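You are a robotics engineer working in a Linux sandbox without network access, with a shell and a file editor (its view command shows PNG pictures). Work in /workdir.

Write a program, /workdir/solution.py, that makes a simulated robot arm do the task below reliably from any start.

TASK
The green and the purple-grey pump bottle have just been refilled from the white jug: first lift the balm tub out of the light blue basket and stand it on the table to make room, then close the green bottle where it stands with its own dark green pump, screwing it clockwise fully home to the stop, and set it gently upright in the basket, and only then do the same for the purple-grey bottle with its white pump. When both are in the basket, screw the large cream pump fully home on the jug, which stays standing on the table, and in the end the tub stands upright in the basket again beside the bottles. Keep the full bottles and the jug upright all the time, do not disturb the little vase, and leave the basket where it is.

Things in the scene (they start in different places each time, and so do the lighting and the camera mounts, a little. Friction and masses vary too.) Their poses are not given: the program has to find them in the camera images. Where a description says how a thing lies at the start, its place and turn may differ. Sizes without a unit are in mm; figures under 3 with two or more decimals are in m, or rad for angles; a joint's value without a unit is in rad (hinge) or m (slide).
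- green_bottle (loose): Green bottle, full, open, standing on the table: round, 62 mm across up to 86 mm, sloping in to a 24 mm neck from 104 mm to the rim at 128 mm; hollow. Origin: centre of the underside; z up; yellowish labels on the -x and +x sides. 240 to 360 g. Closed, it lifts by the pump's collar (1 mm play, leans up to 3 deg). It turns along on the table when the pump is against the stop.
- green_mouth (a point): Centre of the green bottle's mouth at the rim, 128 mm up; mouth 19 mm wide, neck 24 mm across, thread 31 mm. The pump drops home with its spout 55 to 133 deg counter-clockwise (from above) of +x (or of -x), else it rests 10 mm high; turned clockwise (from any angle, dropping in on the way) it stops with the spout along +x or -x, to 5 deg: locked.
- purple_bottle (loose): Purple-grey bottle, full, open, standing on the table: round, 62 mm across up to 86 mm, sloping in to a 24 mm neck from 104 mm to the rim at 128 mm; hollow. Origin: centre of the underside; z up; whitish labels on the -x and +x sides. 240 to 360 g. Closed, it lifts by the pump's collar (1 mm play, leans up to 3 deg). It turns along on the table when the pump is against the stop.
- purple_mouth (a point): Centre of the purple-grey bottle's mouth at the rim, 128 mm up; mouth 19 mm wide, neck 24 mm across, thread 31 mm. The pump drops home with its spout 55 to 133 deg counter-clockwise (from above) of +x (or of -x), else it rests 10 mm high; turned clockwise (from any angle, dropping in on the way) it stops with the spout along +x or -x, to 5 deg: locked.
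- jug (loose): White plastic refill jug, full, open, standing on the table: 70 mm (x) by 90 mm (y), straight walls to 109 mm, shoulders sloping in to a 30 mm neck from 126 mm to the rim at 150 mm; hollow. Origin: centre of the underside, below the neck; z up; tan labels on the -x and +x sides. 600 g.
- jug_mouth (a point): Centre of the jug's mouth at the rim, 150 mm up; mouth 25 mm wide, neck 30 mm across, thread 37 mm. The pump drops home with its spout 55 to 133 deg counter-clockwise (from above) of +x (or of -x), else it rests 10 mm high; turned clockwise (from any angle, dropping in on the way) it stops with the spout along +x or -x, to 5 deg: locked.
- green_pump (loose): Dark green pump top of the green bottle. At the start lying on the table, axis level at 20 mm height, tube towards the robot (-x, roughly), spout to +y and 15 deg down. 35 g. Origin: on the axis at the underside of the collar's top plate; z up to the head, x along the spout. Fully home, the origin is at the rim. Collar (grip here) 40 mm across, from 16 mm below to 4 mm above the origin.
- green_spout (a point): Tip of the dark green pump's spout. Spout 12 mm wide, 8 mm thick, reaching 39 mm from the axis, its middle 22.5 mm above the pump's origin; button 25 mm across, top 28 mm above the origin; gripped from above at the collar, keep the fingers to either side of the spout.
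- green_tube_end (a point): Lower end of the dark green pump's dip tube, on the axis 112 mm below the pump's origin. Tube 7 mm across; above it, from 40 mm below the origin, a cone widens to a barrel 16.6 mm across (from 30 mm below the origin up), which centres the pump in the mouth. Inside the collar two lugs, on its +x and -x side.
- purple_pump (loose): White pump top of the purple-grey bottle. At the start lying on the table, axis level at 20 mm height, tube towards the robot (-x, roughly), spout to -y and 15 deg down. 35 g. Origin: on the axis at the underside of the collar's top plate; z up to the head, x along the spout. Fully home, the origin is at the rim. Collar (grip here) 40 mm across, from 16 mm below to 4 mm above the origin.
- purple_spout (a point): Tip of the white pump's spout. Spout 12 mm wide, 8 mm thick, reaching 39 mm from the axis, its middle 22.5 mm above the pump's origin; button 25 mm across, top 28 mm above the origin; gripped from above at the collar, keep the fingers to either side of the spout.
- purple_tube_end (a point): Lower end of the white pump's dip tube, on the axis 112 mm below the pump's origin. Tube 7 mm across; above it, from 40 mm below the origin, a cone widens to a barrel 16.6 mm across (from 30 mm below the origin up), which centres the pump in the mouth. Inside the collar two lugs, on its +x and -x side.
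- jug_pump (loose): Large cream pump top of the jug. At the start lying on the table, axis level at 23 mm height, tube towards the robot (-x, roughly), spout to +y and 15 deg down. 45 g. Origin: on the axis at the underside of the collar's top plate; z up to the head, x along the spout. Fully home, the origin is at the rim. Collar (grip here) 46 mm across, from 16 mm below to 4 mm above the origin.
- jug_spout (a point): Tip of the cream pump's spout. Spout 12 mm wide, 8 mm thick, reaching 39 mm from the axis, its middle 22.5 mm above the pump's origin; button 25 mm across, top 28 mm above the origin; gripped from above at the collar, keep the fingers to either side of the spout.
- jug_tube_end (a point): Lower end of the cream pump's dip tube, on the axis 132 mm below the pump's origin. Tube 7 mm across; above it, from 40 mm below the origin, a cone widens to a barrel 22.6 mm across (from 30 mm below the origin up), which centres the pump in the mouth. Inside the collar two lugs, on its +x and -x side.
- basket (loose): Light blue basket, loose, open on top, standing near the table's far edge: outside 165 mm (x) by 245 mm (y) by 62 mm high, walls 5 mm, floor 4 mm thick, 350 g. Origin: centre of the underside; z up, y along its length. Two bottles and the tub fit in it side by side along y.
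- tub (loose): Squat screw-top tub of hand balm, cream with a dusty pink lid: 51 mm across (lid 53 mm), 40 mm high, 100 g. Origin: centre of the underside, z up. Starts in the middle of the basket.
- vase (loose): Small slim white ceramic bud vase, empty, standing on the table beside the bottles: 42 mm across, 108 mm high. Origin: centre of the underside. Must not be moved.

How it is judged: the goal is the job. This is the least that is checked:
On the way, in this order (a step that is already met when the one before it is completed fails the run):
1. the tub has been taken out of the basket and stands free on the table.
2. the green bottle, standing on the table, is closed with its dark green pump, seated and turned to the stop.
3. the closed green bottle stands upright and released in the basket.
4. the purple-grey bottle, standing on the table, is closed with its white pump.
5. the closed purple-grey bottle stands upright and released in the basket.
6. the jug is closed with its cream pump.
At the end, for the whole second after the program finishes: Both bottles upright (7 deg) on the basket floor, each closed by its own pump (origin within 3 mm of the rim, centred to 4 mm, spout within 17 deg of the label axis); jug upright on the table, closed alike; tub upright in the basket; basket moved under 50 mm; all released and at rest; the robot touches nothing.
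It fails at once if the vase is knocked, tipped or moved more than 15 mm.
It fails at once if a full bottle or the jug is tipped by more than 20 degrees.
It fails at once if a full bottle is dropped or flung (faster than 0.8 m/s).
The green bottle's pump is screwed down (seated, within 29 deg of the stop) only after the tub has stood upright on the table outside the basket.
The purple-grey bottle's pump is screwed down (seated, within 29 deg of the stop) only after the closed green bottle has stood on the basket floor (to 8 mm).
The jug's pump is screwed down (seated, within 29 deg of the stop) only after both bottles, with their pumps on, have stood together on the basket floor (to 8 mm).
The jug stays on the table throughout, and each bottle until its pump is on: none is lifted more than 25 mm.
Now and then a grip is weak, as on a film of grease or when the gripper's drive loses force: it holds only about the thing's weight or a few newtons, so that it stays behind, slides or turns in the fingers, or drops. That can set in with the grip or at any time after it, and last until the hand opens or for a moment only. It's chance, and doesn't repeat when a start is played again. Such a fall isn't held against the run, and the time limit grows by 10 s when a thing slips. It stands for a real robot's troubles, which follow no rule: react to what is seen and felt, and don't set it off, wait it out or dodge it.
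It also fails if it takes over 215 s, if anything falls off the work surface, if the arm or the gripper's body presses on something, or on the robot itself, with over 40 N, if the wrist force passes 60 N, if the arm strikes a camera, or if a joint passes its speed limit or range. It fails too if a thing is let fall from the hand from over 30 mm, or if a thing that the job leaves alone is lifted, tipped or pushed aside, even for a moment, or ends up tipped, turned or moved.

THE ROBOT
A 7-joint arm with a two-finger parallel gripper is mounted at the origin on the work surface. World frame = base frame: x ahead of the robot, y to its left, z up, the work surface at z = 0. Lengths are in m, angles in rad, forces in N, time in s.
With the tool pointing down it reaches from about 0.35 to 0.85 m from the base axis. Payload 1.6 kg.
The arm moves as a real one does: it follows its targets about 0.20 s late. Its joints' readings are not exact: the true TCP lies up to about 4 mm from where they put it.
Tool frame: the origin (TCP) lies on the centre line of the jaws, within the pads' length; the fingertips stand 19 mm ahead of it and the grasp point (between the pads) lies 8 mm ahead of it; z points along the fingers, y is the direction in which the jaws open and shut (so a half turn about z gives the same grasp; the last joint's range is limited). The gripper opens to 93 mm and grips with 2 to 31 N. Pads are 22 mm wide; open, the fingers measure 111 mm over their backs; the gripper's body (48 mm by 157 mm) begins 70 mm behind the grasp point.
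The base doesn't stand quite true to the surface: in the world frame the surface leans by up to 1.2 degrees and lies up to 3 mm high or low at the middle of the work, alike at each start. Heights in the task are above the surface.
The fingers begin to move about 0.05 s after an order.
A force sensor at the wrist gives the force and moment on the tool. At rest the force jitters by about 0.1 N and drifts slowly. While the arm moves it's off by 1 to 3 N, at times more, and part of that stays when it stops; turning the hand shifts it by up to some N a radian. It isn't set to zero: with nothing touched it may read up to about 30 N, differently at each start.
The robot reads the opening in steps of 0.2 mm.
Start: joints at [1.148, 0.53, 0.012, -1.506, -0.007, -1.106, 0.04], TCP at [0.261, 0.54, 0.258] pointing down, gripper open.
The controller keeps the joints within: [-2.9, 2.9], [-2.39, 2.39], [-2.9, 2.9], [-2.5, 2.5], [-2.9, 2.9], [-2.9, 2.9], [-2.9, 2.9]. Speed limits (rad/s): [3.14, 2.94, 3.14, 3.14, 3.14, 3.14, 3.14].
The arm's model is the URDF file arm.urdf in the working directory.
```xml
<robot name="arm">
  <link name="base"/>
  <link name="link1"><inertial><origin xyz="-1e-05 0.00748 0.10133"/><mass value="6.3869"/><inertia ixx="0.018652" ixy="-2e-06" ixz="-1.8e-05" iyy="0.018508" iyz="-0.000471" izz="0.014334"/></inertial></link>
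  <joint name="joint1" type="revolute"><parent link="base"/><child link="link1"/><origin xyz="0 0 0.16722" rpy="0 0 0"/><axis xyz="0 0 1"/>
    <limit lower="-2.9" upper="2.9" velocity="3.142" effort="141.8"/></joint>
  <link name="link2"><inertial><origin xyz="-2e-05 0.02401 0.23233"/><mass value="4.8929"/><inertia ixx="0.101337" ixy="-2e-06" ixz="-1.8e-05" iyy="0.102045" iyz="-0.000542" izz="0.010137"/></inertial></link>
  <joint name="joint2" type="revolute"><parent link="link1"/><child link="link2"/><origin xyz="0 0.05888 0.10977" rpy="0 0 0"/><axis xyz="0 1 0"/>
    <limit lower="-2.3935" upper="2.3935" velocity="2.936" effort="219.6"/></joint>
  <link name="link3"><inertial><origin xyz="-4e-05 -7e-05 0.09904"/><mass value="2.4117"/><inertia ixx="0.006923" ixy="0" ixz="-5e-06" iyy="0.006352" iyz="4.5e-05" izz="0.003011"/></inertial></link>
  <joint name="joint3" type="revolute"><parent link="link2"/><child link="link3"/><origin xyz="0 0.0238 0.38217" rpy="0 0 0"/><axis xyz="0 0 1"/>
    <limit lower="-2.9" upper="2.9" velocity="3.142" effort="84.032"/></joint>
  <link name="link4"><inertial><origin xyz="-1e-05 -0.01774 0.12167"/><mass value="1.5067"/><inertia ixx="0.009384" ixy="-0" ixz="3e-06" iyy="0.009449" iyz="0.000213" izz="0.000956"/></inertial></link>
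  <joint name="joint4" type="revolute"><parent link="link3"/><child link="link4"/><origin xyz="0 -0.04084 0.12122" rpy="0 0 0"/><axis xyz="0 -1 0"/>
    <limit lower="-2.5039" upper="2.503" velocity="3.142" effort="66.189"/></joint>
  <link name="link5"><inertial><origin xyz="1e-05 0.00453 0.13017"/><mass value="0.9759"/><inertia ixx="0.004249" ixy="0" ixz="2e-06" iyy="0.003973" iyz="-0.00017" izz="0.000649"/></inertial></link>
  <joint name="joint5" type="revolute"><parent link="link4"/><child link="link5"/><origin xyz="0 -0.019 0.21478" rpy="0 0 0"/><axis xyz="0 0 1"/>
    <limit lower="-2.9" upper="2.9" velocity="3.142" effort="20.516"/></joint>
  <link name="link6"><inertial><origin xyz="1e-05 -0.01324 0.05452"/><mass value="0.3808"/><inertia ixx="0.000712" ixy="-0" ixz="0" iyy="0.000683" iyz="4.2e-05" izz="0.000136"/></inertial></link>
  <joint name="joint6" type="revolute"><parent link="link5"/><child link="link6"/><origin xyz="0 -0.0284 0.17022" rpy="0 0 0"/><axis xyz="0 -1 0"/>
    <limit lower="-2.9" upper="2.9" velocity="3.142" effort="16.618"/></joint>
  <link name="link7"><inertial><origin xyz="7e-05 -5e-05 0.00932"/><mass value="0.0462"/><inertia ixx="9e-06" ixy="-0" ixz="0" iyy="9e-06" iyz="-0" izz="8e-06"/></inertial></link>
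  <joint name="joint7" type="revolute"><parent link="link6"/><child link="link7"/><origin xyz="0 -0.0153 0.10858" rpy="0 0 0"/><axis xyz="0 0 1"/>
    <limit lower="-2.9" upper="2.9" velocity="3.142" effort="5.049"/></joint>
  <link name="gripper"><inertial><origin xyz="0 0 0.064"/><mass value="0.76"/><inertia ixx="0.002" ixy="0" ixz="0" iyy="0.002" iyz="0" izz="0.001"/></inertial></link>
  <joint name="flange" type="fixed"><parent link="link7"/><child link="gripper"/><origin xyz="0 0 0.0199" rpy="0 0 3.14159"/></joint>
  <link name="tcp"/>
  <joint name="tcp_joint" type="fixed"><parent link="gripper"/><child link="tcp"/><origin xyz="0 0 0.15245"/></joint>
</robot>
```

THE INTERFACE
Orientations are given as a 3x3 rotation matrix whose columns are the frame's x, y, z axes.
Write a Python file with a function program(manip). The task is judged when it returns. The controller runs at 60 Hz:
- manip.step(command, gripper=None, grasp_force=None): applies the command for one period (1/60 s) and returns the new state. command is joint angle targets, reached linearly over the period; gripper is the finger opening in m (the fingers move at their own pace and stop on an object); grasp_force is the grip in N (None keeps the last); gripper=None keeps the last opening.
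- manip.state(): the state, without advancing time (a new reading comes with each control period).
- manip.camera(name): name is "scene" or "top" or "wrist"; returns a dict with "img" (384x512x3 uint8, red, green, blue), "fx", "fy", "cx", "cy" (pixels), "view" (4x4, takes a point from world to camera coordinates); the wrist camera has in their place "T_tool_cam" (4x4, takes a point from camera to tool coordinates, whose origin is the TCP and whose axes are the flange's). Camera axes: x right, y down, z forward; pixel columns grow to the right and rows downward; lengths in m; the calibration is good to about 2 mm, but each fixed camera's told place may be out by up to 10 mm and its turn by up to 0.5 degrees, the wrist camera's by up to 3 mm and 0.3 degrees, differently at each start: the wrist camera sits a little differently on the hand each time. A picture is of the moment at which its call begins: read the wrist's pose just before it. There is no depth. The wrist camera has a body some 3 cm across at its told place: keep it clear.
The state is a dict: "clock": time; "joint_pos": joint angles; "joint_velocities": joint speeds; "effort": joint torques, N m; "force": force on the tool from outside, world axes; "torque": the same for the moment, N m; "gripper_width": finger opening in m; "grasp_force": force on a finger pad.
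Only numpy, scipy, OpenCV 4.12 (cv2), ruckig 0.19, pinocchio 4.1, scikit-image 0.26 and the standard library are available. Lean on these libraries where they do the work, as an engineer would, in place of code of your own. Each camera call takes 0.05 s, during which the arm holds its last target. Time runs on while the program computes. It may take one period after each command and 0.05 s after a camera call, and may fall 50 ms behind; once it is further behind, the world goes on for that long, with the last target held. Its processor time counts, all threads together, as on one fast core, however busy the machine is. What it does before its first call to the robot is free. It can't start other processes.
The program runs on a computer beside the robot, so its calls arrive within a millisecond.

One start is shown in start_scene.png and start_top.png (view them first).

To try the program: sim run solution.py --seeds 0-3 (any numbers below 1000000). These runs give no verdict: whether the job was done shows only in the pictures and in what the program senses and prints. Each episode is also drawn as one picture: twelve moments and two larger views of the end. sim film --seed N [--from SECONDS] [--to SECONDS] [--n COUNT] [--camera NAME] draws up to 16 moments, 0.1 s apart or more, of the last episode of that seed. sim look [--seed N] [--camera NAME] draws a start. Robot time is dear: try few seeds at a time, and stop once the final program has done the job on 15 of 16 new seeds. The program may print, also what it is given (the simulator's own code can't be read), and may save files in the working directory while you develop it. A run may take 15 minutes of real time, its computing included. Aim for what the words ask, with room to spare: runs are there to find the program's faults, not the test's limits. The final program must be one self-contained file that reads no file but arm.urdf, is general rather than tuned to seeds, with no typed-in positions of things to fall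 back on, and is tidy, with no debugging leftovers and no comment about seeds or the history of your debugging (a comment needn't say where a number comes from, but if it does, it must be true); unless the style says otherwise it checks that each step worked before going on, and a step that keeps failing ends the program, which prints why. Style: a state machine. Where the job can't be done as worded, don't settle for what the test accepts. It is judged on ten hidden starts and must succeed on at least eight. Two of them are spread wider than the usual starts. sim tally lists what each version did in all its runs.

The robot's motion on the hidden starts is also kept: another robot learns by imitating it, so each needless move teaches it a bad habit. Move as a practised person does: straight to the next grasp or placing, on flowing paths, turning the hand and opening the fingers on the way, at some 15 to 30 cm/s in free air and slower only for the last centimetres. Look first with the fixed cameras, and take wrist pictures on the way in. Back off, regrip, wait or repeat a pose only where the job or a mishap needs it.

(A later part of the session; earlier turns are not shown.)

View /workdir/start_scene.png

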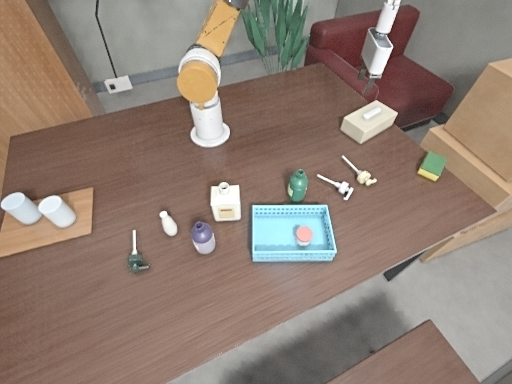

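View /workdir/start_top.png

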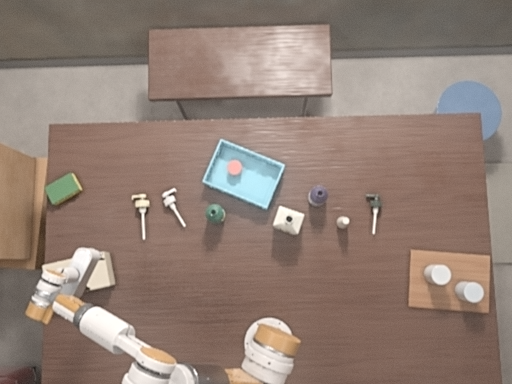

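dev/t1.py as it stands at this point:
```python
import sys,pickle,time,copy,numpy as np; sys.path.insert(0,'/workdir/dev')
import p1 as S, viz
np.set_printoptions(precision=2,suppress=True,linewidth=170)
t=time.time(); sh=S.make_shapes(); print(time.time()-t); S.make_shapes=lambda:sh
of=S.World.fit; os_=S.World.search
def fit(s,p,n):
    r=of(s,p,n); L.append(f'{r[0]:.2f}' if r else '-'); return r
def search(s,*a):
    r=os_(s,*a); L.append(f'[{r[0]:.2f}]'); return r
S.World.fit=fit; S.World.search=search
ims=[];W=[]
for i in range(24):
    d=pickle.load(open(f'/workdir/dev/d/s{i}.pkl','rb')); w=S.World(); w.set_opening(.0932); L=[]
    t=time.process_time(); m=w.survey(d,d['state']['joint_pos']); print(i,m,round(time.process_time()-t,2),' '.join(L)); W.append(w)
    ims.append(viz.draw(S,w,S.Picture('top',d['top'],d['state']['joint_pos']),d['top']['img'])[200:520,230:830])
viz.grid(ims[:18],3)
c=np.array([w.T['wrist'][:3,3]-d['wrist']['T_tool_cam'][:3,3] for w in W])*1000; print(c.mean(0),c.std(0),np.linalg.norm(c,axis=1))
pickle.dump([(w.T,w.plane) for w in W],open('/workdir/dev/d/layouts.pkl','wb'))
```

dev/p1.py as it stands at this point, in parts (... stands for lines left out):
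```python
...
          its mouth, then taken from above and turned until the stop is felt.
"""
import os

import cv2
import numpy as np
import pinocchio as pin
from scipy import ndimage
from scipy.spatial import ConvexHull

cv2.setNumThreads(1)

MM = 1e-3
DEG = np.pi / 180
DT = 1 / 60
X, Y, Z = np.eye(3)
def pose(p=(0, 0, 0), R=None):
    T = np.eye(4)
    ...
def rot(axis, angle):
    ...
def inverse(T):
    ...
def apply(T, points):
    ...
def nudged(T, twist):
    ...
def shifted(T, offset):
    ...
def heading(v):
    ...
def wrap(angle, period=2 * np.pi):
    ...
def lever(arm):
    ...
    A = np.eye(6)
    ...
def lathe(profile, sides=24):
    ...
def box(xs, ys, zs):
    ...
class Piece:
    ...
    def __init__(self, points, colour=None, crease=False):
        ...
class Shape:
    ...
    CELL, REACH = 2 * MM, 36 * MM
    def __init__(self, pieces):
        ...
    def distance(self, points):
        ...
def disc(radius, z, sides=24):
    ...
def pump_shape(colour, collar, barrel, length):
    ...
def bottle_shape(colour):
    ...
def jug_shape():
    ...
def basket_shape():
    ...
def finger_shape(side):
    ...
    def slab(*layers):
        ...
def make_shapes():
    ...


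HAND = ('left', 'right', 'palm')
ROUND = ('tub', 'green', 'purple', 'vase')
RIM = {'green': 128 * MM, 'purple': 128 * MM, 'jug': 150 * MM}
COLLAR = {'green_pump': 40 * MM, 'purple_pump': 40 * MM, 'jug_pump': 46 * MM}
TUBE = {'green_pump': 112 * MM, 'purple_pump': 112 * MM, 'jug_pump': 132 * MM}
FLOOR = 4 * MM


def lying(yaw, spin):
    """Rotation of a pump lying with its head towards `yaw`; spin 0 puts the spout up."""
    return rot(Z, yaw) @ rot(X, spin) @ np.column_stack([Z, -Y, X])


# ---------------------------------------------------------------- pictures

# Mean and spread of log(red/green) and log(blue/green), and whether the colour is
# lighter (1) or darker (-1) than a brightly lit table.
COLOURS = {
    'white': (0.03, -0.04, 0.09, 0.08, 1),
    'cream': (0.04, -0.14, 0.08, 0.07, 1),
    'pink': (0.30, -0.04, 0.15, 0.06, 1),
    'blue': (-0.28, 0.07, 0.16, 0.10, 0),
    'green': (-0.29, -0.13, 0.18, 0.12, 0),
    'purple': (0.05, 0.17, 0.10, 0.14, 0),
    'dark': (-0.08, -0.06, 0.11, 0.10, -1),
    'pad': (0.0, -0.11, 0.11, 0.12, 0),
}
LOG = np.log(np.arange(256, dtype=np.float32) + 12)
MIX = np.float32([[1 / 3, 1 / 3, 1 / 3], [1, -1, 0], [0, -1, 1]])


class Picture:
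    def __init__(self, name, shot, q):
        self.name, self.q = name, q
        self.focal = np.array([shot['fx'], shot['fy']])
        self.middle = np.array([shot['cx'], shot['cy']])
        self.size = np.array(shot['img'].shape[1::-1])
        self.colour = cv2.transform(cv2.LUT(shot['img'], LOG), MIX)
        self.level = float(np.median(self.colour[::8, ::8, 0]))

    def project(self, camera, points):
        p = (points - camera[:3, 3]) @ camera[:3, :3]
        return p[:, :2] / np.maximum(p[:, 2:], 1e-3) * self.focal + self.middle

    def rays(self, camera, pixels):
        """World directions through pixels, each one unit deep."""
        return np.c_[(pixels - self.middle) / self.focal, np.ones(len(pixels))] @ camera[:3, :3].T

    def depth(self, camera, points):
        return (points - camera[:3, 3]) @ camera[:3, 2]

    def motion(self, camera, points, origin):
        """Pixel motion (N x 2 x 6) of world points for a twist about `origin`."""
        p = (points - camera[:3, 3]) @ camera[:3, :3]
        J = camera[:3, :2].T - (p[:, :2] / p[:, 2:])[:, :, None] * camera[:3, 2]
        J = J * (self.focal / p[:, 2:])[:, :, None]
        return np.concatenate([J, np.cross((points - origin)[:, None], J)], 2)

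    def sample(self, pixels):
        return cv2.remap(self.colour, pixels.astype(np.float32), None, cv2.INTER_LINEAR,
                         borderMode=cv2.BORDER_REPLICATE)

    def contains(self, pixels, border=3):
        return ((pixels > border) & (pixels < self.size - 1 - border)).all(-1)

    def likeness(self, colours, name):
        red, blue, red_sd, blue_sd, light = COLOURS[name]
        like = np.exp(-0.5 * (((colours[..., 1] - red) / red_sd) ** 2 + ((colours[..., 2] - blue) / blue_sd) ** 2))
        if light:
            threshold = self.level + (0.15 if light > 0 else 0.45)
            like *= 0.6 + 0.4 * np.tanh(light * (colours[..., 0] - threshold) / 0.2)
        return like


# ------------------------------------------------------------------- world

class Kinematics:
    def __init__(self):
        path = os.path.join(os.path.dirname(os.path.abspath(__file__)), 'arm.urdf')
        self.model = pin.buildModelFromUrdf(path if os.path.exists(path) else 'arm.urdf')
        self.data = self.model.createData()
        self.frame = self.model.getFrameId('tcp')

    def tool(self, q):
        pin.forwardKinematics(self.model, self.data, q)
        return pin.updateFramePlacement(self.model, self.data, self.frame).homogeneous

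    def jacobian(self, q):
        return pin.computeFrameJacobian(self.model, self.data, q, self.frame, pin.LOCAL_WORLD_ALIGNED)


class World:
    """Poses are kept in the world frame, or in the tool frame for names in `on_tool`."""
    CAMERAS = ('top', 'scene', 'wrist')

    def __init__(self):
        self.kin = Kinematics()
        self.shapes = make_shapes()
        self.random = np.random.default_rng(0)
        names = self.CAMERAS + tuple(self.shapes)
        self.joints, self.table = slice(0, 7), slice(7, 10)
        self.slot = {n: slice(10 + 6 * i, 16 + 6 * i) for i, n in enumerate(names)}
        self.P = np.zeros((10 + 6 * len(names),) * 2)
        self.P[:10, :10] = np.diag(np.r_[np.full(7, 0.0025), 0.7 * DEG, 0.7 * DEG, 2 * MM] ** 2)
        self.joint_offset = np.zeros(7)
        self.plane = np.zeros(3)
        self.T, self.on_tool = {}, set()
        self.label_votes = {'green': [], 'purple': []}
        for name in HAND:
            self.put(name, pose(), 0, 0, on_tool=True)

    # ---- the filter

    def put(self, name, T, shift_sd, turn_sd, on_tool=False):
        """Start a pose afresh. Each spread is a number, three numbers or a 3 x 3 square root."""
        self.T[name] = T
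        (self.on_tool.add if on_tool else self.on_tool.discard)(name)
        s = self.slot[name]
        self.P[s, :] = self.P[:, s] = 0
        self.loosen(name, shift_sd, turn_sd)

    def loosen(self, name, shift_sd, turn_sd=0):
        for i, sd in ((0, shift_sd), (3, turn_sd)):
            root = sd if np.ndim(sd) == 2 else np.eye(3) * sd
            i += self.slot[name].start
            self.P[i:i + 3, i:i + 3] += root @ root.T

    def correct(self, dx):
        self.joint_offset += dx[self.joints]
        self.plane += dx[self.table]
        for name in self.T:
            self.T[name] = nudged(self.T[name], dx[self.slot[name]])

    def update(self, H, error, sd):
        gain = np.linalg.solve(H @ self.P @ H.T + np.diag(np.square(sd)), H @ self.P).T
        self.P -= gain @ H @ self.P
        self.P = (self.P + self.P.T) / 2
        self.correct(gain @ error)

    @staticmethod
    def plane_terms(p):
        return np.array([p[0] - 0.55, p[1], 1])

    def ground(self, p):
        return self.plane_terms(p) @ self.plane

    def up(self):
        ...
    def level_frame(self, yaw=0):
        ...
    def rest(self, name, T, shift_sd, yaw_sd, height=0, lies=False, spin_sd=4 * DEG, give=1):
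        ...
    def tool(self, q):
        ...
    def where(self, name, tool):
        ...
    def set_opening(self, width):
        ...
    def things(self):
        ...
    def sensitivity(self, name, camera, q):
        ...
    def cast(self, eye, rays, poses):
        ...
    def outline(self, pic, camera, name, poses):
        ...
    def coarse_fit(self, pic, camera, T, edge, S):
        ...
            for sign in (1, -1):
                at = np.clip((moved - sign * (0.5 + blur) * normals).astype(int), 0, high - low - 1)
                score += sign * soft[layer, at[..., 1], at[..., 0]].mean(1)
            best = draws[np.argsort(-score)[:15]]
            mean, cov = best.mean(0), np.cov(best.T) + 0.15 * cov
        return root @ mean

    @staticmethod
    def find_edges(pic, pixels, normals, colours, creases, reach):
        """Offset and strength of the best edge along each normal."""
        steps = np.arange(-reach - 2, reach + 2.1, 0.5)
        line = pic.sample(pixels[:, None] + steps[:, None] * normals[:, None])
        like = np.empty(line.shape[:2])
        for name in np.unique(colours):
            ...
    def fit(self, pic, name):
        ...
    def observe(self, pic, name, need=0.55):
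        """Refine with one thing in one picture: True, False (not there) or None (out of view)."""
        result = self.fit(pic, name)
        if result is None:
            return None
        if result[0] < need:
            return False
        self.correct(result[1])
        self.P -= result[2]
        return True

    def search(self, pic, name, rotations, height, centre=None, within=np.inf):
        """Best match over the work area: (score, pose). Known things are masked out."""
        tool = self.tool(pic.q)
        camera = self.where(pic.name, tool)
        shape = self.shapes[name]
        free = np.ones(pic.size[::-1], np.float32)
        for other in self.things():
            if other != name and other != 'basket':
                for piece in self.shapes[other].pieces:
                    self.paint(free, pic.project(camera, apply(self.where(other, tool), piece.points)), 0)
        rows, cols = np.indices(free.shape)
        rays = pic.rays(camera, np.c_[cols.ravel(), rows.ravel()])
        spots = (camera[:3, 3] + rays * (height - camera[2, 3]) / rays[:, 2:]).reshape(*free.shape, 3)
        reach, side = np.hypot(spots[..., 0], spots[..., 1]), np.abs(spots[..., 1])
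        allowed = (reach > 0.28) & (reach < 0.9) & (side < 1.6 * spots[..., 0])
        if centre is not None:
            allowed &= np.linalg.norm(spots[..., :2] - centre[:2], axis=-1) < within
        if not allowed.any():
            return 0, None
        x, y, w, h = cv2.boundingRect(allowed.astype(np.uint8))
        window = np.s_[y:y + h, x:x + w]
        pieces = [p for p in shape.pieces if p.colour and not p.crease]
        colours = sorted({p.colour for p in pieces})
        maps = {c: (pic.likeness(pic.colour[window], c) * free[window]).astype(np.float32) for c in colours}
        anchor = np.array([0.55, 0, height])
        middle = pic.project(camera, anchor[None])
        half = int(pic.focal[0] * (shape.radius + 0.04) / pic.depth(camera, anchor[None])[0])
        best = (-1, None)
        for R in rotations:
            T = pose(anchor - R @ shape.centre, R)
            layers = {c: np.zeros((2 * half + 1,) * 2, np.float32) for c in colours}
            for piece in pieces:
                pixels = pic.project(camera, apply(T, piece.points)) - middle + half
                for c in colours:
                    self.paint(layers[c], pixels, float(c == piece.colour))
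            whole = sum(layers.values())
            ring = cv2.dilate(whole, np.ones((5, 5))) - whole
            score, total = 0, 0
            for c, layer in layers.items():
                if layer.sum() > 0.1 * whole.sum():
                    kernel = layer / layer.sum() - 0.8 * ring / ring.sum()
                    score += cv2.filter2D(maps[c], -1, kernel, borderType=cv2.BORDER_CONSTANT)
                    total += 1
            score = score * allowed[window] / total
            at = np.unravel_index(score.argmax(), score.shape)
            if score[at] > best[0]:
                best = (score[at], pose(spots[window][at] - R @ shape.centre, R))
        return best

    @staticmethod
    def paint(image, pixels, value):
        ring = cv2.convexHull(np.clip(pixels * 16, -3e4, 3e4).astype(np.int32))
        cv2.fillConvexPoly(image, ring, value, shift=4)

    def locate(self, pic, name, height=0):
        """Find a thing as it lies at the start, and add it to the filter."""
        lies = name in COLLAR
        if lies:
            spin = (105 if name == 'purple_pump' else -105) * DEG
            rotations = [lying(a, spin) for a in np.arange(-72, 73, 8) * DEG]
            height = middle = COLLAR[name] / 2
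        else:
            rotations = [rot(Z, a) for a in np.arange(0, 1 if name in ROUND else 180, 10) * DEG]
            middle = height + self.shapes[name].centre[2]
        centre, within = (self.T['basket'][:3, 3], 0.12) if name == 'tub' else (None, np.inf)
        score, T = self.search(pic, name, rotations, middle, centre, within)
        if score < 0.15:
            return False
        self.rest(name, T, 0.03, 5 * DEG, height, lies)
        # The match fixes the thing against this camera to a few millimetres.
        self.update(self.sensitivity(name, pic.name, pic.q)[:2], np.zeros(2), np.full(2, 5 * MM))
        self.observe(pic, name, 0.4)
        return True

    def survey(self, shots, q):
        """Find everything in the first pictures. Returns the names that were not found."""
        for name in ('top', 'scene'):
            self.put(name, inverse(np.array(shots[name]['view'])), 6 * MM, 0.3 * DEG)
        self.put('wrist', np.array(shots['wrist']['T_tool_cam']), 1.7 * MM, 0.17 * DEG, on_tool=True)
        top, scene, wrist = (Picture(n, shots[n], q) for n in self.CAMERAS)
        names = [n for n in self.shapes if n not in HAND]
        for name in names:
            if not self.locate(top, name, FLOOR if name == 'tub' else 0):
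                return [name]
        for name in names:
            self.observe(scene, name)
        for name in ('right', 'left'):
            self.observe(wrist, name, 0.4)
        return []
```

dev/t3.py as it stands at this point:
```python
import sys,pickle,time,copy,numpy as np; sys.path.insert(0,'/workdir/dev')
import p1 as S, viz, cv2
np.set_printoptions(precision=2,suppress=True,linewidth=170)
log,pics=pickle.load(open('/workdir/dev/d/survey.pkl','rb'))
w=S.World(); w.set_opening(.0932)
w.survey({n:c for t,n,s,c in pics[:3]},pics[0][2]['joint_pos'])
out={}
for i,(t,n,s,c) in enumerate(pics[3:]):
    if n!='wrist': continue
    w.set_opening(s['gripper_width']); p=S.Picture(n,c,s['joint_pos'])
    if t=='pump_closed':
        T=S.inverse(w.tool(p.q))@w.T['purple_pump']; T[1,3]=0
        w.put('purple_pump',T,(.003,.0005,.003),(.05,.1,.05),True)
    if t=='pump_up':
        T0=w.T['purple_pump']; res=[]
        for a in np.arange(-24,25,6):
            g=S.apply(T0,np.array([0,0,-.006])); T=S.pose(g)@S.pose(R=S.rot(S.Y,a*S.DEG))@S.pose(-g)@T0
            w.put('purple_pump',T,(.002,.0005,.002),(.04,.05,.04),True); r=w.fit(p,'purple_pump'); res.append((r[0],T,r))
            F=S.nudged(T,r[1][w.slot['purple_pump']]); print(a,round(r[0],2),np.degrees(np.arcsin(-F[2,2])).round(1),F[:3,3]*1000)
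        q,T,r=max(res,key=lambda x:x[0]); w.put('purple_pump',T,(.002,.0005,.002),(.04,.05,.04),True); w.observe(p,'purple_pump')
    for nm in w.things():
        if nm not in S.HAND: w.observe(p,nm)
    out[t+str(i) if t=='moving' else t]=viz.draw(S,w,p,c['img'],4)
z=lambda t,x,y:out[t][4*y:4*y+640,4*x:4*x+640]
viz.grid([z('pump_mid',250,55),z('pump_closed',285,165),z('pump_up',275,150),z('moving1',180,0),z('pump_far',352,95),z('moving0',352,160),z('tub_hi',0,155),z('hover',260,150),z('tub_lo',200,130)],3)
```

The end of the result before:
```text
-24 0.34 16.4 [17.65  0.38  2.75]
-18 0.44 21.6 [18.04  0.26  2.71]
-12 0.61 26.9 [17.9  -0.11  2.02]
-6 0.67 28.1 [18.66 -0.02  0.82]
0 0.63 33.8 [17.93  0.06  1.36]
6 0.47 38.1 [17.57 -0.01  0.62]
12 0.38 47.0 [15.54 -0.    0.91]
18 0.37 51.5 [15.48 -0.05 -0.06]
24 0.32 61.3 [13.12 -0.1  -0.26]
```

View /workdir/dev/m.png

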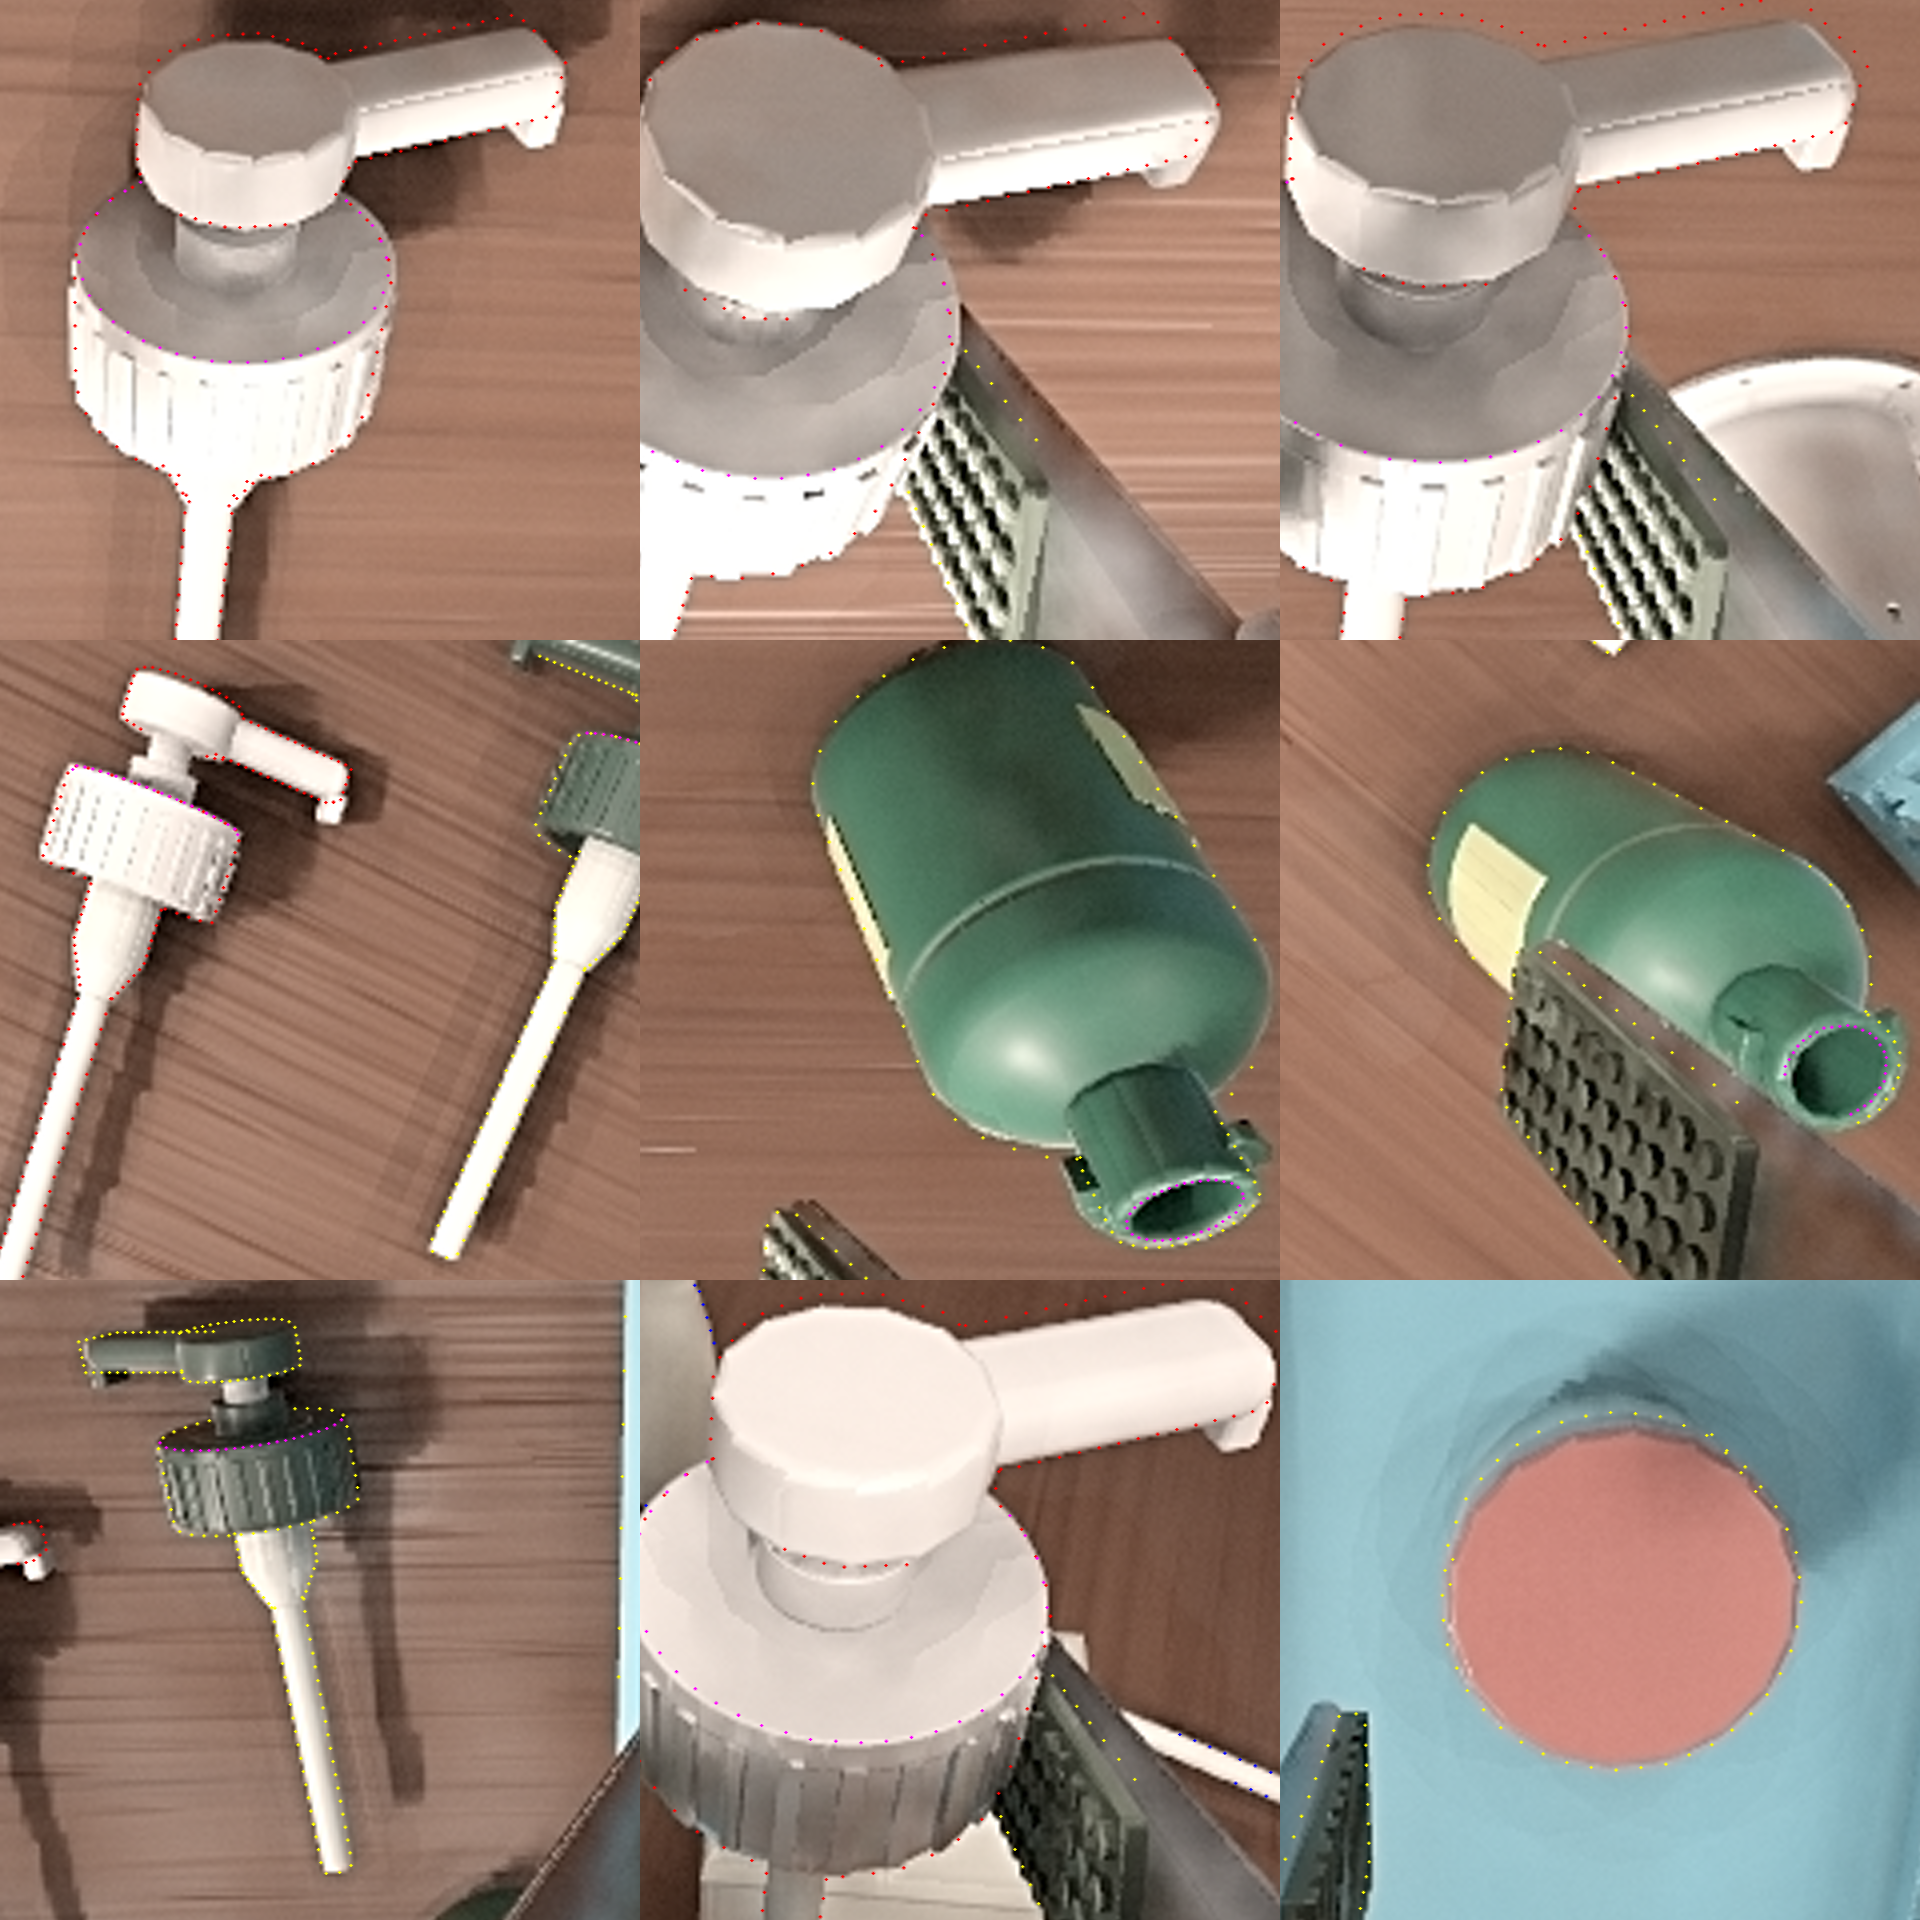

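```bash
cd /workdir; python3 - <<'E'
s=open('dev/p1.py').read()
old=s[s.index("        best = (-1, None)\n"):s.index("    @staticmethod\n    def paint")]
new='''        size = [fft.next_fast_len(n + 2 * half, True) for n in (h, w)]
        spectra = {c: fft.rfft2(m, size) for c, m in maps.items()}
        scores = []
        for R in rotations:
            T = pose(anchor - R @ shape.centre, R)
            layers = {c: np.zeros((2 * half + 1,) * 2, np.float32) for c in colours}
            for piece in pieces:
                pixels = middle - pic.project(camera, apply(T, piece.points)) + half
                for c in colours:
                    self.paint(layers[c], pixels, float(c == piece.colour))
            whole = sum(layers.values())
            ring = cv2.dilate(whole, np.ones((5, 5))) - whole
            terms = [spectra[c] * fft.rfft2(layer / layer.sum() - 0.8 * ring / ring.sum(), size)
                     for c, layer in layers.items() if layer.sum() > 0.1 * whole.sum()]
            scores.append(fft.irfft2(sum(terms) / len(terms), size)[half:half + h, half:half + w])
        scores = np.array(scores)
        best = scores.max(0) * allowed[window]
        matches = []
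        for _ in range(3):
            row, col = np.unravel_index(best.argmax(), best.shape)
            R = rotations[scores[:, row, col].argmax()]
            matches.append((float(best[row, col]), pose(spots[window][row, col] - R @ shape.centre, R)))
            cv2.circle(best, (int(col), int(row)), 10, 0, -1)
        return [m for m in matches if m[0] > max(0.15, 0.7 * matches[0][0])]

'''
s=s.replace(old,new).replace("from scipy import ndimage","from scipy import fft, ndimage").replace("            return 0, None\n        x, y","            return []\n        x, y")
s=s.replace('"""Best match over the work area: (score, pose). Known things are masked out."""','"""The best colour matches in the work area, as (score, pose). Known things are masked out."""')
s=s.replace('''        rows, cols = np.indices(free.shape)
        rays = pic.rays(camera, np.c_[cols.ravel(), rows.ravel()])
        spots = (camera[:3, 3] + rays * (height - camera[2, 3]) / rays[:, 2:]).reshape(*free.shape, 3)
        reach, side = np.hypot(spots[..., 0], spots[..., 1]), np.abs(spots[..., 1])
        allowed = (reach > 0.28) & (reach < 0.9) & (side < 1.6 * spots[..., 0])
        if centre is not None:
            allowed &= np.linalg.norm(spots[..., :2] - centre[:2], axis=-1) < within
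        if not allowed.any():
            return []
        x, y, w, h = cv2.boundingRect(allowed.astype(np.uint8))
''','''        border = pic.project(camera, np.c_[area, np.full(len(area), height)])
        allowed = np.zeros(free.shape, np.uint8)
        cv2.fillPoly(allowed, [border.astype(np.int32)], 1)
        x, y, w, h = cv2.boundingRect(cv2.dilate(allowed, np.ones((41, 41))))
''').replace("def search(self, pic, name, rotations, height, centre=None, within=np.inf):","def search(self, pic, name, rotations, height, area):")
s=s.replace('''            matches.append((float(best[row, col]), pose(spots[window][row, col] - R @ shape.centre, R)))
''','''            ray = pic.rays(camera, np.array([[x + col, y + row]]))[0]
            spot = camera[:3, 3] + ray * (height - camera[2, 3]) / ray[2]
            matches.append((float(best[row, col]), pose(spot - R @ shape.centre, R)))
''').replace("The best colour matches in the work area","The best colour matches inside a polygon")
old=s[s.index("    def locate(self"):s.index("    def survey(")]
new='''    def locate(self, pics, name, guesses, area):
        """Find a thing in the first picture, check it in all, and start its pose afresh.

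        Each guess is (rotations, height of the origin above the table).
        """
        top, found = pics[0], []
        self.T.pop(name, None)
        for rotations, height in guesses:
            middle = height + (rotations[0] @ self.shapes[name].centre)[2]
            found += [(score, T, height) for score, T in self.search(top, name, rotations, middle, area)]
        before, best = self.snapshot(), (0, None)
        for score, T, height in sorted(found, key=lambda f: -f[0])[:4]:
            self.rest(name, T, 0.03, 5 * DEG, height, lies=abs(T[2, 2]) < 0.5)
            # The match fixes the thing against this camera to a few millimetres.
            self.update(self.sensitivity(name, top.name, top.q)[:2], np.zeros(2), np.full(2, 5 * MM))
            qualities = [self.observe(pic, name) for pic in pics]
            merit = score + sum(0.6 if q is None else q for q in qualities)
            if qualities[0] and merit > best[0]:
                best = (merit, self.snapshot())
            self.restore(before)
        if best[1]:
            self.restore(best[1])
        return best[1] is not None

'''
s=s.replace(old,new)
old=s[s.index("        names = [n for n in self.shapes if n not in HAND]"):s.index("        for name in ('right', 'left'):")]
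new='''        for name in self.shapes:
            if name in HAND:
                continue
            guess, area = (upright(name), 0), WORK_AREA
            if name in COLLAR:
                spin = (105 if name == 'purple_pump' else -105) * DEG
                guess = [lying(yaw, spin) for yaw in np.arange(-75, 76, 10) * DEG], COLLAR[name] / 2
            elif name == 'tub':
                guess, area = (upright(name), FLOOR), apply(self.T['basket'], BASKET_INSIDE)[:, :2]
            if not self.locate((top, scene), name, [guess], area):
                return name
'''
s=s.replace(old,new).replace("Returns the names that were not found.","Returns the name of a missing thing, if any.").replace("            self.observe(wrist, name, 0.4)\n        return []","            self.observe(wrist, name, 0.4)\n        return None")
s=s.replace('''"""Refine with one thing in one picture: True, False (not there) or None (out of view)."""''','''"""Refine with one thing in one picture. Returns the fit's quality: 0 if poor, None if out of view."""''').replace('''            return False
        self.correct(result[1])
        self.P -= result[2]
        return True''','''            return 0.0
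        self.correct(result[1])
        self.P -= result[2]
        return result[0]''')
s=s.replace('''    def correct(self, dx):''','''    def snapshot(self):
        return dict(self.T), set(self.on_tool), self.P.copy(), self.joint_offset.copy(), self.plane.copy()

    def restore(self, saved):
        self.T, self.on_tool, self.P, self.joint_offset, self.plane = (part.copy() for part in saved)

    def correct(self, dx):''')
s=s.replace('''FLOOR = 4 * MM
''','''FLOOR = 4 * MM
BASKET_INSIDE = np.array([(-77, -117, 0), (77, -117, 0), (77, 117, 0), (-77, 117, 0)]) * MM
SWEEP = np.array([(np.cos(a), np.sin(a)) for a in np.linspace(-58, 58, 12) * DEG])
WORK_AREA = np.vstack([0.28 * SWEEP, 0.9 * SWEEP[::-1]])


def upright(name):
    return [rot(Z, yaw) for yaw in np.arange(0, 1 if name in ROUND else 180, 10) * DEG]
''')
open('dev/p1.py','w').write(s)
E
cat > dev/cal.py <<'E'
# shape calibration: samples = (pic, name, snapshot)
import numpy as np
def light(S,pieces):
    o=S.Shape.__new__(S.Shape); o.pieces=pieces; p=np.vstack([x.points for x in pieces]); o.centre=(p.min(0)+p.max(0))/2; o.radius=np.linalg.norm(p-o.centre,axis=1).max(); return o
def score(S,w,pic,name,snap,loose=(.001,.01)):
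    w.restore(snap); w.loosen(name,*loose); r=w.fit(pic,name)
    if r is None: return 0
    w.correct(r[1]); tool=w.tool(pic.q); cam=w.where(pic.name,tool); poses={n:w.where(n,tool) for n in w.things()}
    e=w.outline(pic,cam,name,poses)
    if e is None: return 0
    off,st=w.find_edges(pic,pic.project(cam,S.apply(poses[name],e[0])),e[1],e[2],e[3],3)
    return np.mean(np.minimum(st/.3,1)/(1+(off/.8)**2))
def descend(S,w,samples,build,par,steps=(.8,.4,.2)):
    def f(p):
        for n,pcs in build(p).items(): w.shapes[n]=light(S,pcs)
        return np.mean([score(S,w,*s) for s in samples])
    best=f(par); print('start',best)
    for st in steps:
        for k in par:
            for sg in (1,-1):
                moved=False
                while True:
                    p=dict(par); p[k]=round(p[k]+sg*st,2); v=f(p)
                    if v>best+3e-4: best,par,moved=v,p,True
                    else: break
                if moved: break
        print(round(best,3),par,flush=True)
    return par
def pump(S,p,colour,collar,barrel,length):
    P,lathe,box=S.Piece,S.lathe,S.box
    return [P(lathe([(3.5,-length),(3.5,-39)],12),'white'),P(lathe([(3.5,-40),(barrel,-30),(barrel,-15)],12),'white'),
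      P(lathe([(collar+p['rib'],p['cb']),(collar+p['rib'],p['rt']),(collar+p['ct'],4)]),colour),P(lathe([(7,3),(7,18)],12)),
      P(lathe([(p['br'],p['b0']),(p['br'],p['b1']-.6),(p['br']-.5,p['b1'])],12),colour),
      P(np.vstack([box((10,p['sl']),(-p['sw'],p['sw']),(p['s0']+.6,p['s1']-.6)),box((10,p['sl']-.5),(-p['sw']+.6,p['sw']-.6),(p['s0'],p['s1']))]),colour),S.disc(collar+p['ct'],4)]
def pumps(S): return lambda p:{'purple_pump':pump(S,p,'white',20,8.3,112),'green_pump':pump(S,p,'dark',20,8.3,112),'jug_pump':pump(S,p,'cream',23,11.3,132)}
def bottles(S): return lambda p:{c:[S.Piece(S.lathe([(p['r0'],0),(p['r'],3),(p['r'],86),(p['ra'],92),(p['rb'],98),(13,p['zt'])],32),c),S.Piece(S.lathe([(p['n'],104),(p['n'],128)],12),c),S.disc(p['m'],128,12)] for c in('green','purple')}
E
cat >> dev/t3.py <<'E'
E
python3 - <<'E'
s=open('/workdir/dev/t3.py').read()
s=s.replace("out={}","out={};SM=[]").replace("        if nm not in S.HAND: w.observe(p,nm)","        if nm not in S.HAND and w.observe(p,nm,.5): SM.append((p,nm,w.snapshot()))")
s+='''
import cal
cal.descend(S,w,[x for x in SM if 'pump' in x[1]],cal.pumps(S),dict(rib=.3,cb=-16,rt=2.5,ct=-.2,br=12.5,b0=18,b1=27.3,sl=38,sw=5,s0=18.5,s1=25.8))
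cal.descend(S,w,[x for x in SM if x[1] in('green','purple')],cal.bottles(S),dict(r0=29.5,r=31,ra=28,rb=22,zt=104,n=12,m=9.5))
'''
open('/workdir/dev/t4.py','w').write(s)
E
sed -i 's/L.append(f.\[{r\[0\]:.2f}\].)/L.append(str(np.round([x[0] for x in r],2)))/' dev/t1.py
export OMP_NUM_THREADS=1; python3 dev/t4.py | tail -8 & python3 dev/t1.py; wait
```

```text
4.397080183029175
0 None 0.58 [0.69 0.5  0.49] 0.91 0.96 0.55 0.93 0.57 0.81 [0.63] 0.92 0.97 [0.66] 0.72 0.81 [0.64] 0.92 0.92 [0.68] 0.88 0.85 [0.63] 1.00 0.95 [0.69] 0.98 0.88 [0.59] 0.91 0.82 [0.68] 0.92 0.97 0.66 0.69
1 None 0.54 [0.68] 0.96 0.92 [0.58] 0.96 0.97 [0.65] 0.92 0.80 [0.6] 0.87 0.73 [0.7] 0.84 0.84 [0.62] 1.00 0.90 [0.67] 0.97 0.92 [0.59] 0.94 0.88 [0.67] 0.91 0.92 0.68 0.69
2 None 0.55 [0.71 0.49] 0.90 0.94 0.60 0.52 [0.63] 0.90 0.97 [0.64] 0.87 0.72 [0.59] 0.88 0.93 [0.75] 0.81 0.90 [0.64] 0.97 0.94 [0.65] 0.98 1.00 [0.53] 0.84 0.89 [0.69] 1.00 1.00 0.74 0.85
3 None 0.53 [0.73] 0.99 0.92 [0.64] 0.98 0.80 [0.62] 0.75 0.77 [0.62] 0.87 0.70 [0.73] 0.77 0.95 [0.68] 0.97 0.89 [0.78] 0.98 0.87 [0.56] 0.91 0.86 [0.59] 0.91 0.97 0.72 0.81
4 None 0.52 [0.7] 0.95 0.92 [0.61] 0.92 1.00 [0.64] 0.79 0.89 [0.57] 0.80 0.81 [0.69] 0.86 0.75 [0.66] 1.00 0.87 [0.69] 0.98 0.87 [0.57] 0.86 0.98 [0.63] 0.91 1.00 0.61 0.84
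5 None 0.54 [0.73] 0.96 0.93 [0.61] 0.96 0.97 [0.66] 0.90 0.74 [0.68] 0.95 0.84 [0.72] 0.84 0.77 [0.63] 1.00 0.89 [0.72] 0.97 0.93 [0.66] 0.89 0.88 [0.69] 0.83 0.97 0.76 0.74
6 None 0.55 [0.66] 0.97 0.92 [0.6] 0.94 0.97 [0.6] 0.79 0.77 [0.57] 0.97 0.66 [0.73] 0.91 0.88 [0.6] 0.99 0.92 [0.74] 1.00 0.92 [0.56] 0.83 0.85 [0.61] 0.91 0.81 0.68 0.85
7 None 0.54 [0.7] 0.97 0.93 [0.58] 1.00 0.94 [0.62] 0.90 0.81 [0.62] 0.82 0.89 [0.73] 0.86 0.91 [0.61] 0.99 0.93 [0.66] 0.95 0.88 [0.54] 0.86 0.80 [0.59] 0.92 0.97 0.81 0.72
8 None 0.54 [0.7] 0.83 0.94 [0.58] 1.00 0.97 [0.65] 0.82 0.65 [0.64] 0.76 0.78 [0.75] 0.84 0.84 [0.62] 0.97 0.96 [0.69] 0.95 0.94 [0.52] 0.81 0.90 [0.68] 0.96 0.86 0.74 0.73
9 None 0.54 [0.72] 0.97 0.93 [0.64] 0.89 0.89 [0.64] 0.82 0.91 [0.62] 0.85 0.81 [0.75] 0.88 0.81 [0.65] 0.99 0.86 [0.68] 0.97 0.93 [0.56] 0.86 0.66 [0.66] 0.83 1.00 0.75 0.84
10 None 0.54 [0.71] 0.97 0.96 [0.58] 1.00 0.77 [0.63] 0.80 0.80 [0.55] 0.90 0.78 [0.76] 0.96 0.80 [0.66] 1.00 0.83 [0.71] 0.94 0.93 [0.58] 0.91 0.85 [0.68] 0.91 0.91 0.81 0.66
11 None 0.56 [0.63 0.44] 0.95 0.98 0.46 0.93 [0.58] 0.89 0.97 [0.66] 0.69 0.80 [0.59] 0.92 0.86 [0.74] 0.91 0.93 [0.61] 0.99 0.85 [0.68] 0.97 0.98 [0.57] 0.95 0.89 [0.61] 1.00 0.91 0.71 0.67
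12 None 0.59 [0.68 0.49 0.49] 0.98 0.95 0.47 0.91 0.52 0.94 [0.58] 1.00 0.74 [0.62] 0.79 0.71 [0.58] 0.88 0.76 [0.7] 0.84 0.93 [0.53] 0.99 0.91 [0.65] 0.98 0.94 [0.59] 0.91 0.87 [0.46 0.33] 0.92 0.94 0.42 0.00 0.72 0.74
13 None 0.53 [0.69] 0.99 0.92 [0.57] 0.94 0.94 [0.6] 0.82 0.82 [0.55] 1.00 0.76 [0.77] 1.00 0.95 [0.65] 0.99 0.88 [0.69] 0.98 0.96 [0.5] 0.77 0.93 [0.66] 0.87 0.97 0.56 0.75
14 None 0.63 [0.62 0.46 0.46] 0.83 0.97 0.60 0.34 0.25 0.50 [0.55] 0.96 0.97 [0.64] 0.85 0.72 [0.56] 0.92 0.89 [0.72] 0.89 0.73 [0.64] 0.97 0.95 [0.74] 0.98 0.95 [0.54] 0.78 0.92 [0.3  0.27 0.26] 0.68 1.00 0.00 0.00 0.00 0.37 0.68 0.76
15 None 0.62 [0.62 0.46 0.46] 0.81 0.97 0.10 0.46 0.48 0.99 [0.58] 0.92 1.00 [0.59] 0.88 0.83 [0.58] 0.90 0.85 [0.71] 0.93 0.92 [0.59] 0.99 0.99 [0.59] 0.97 0.99 [0.56] 0.91 0.83 [0.37 0.36 0.3 ] 0.74 1.00 0.00 0.00 0.46 0.00 0.68 0.79
16 None 0.55 [0.7] 0.95 0.96 [0.56] 1.00 0.94 [0.63] 0.67 0.65 [0.6] 0.76 0.69 [0.76] 0.86 0.93 [0.65] 1.00 0.88 [0.72] 0.98 0.94 [0.63] 0.88 0.79 [0.48] 0.87 1.00 0.77 0.84
17 None 0.58 [0.66 0.48 0.47] 0.91 0.93 0.58 0.95 0.42 0.88 [0.55] 1.00 0.94 [0.58] 0.90 0.75 [0.61] 0.89 0.72 [0.71] 0.88 0.90 [0.55] 0.97 0.78 [0.7] 0.98 0.74 [0.56] 0.82 0.90 [0.66] 0.91 1.00 0.69 0.66
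18 None 0.55 [0.69] 0.97 0.92 [0.62] 0.95 0.97 [0.67] 0.77 0.74 [0.63] 0.82 0.91 [0.75] 0.84 0.85 [0.67] 0.99 0.96 [0.8] 1.00 0.90 [0.6] 0.97 0.87 [0.72] 0.96 0.76 0.65 0.85
19 None 0.58 [0.7  0.51] 1.00 1.00 0.47 1.00 [0.56] 1.00 1.00 [0.61] 0.85 0.64 [0.65] 0.95 0.83 [0.74] 0.88 0.85 [0.7] 1.00 0.94 [0.68] 1.00 0.94 [0.55] 0.81 0.88 [0.52] 0.96 0.97 0.66 0.74
20 None 0.6 [0.63 0.46 0.46] 0.91 0.95 0.62 0.73 0.56 0.96 [0.57] 1.00 1.00 [0.64] 0.79 0.61 [0.61] 0.85 0.66 [0.75] 0.88 0.92 [0.59] 0.96 0.91 [0.61] 0.98 0.95 [0.59] 0.92 0.88 [0.54] 0.96 0.88 0.69 0.78
21 None 0.62 [0.59 0.46 0.44] 0.97 0.96 0.24 0.46 0.46 0.38 [0.63] 0.90 0.65 [0.57] 0.70 0.74 [0.57] 0.93 0.76 [0.72] 0.91 0.98 [0.74] 0.97 0.96 [0.67] 1.00 0.93 [0.56] 0.91 0.82 [0.6] 0.96 0.97 0.72 0.77
22 None 0.57 [0.72 0.51] 0.98 0.97 0.46 0.97 [0.57] 0.88 0.66 [0.62] 0.72 0.71 [0.58] 0.93 0.83 [0.73] 0.86 0.90 [0.57] 0.99 0.90 [0.72] 0.97 0.95 [0.56] 0.92 0.83 [0.56] 0.91 0.97 0.78 0.84
23 None 0.58 [0.66 0.47] 0.87 0.95 0.39 0.96 [0.55] 0.98 0.97 [0.65] 0.89 0.69 [0.58] 0.92 0.87 [0.7] 0.95 0.93 [0.71] 0.97 0.99 [0.74] 0.98 0.96 [0.58] 0.83 0.79 [0.53] 0.91 0.97 0.74 0.73
[0.61 0.21 1.87] [1.05 0.93 1.26] [2.16 2.75 2.24 2.72 1.38 1.94 2.59 2.24 2.55 2.88 2.47 2.86 1.93 2.89 2.99 4.26 3.05 3.87 3.28 1.46 1.98 2.56 1.15 4.42]
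start 0.6972589047270367
0.706 {'rib': 0.3, 'cb': -16, 'rt': 2.5, 'ct': -0.2, 'br': 11.7, 'b0': 17.2, 'b1': 27.3, 'sl': 38, 'sw': 5, 's0': 18.5, 's1': 25.8}
0.708 {'rib': 0.3, 'cb': -15.6, 'rt': 2.5, 'ct': -0.2, 'br': 11.7, 'b0': 17.2, 'b1': 27.3, 'sl': 38, 'sw': 5, 's0': 18.5, 's1': 25.8}
0.712 {'rib': 0.3, 'cb': -15.6, 'rt': 2.5, 'ct': -0.2, 'br': 11.9, 'b0': 17.2, 'b1': 27.1, 'sl': 38, 'sw': 5, 's0': 18.5, 's1': 25.8}
start 0.6910519098146126
0.714 {'r0': 28.7, 'r': 31, 'ra': 28.8, 'rb': 20.4, 'zt': 104, 'n': 12, 'm': 8.7}
0.735 {'r0': 28.3, 'r': 31, 'ra': 27.6, 'rb': 20.8, 'zt': 104, 'n': 12, 'm': 9.1}
0.739 {'r0': 28.3, 'r': 31.2, 'ra': 27.4, 'rb': 21.0, 'zt': 104, 'n': 12, 'm': 9.1}
```

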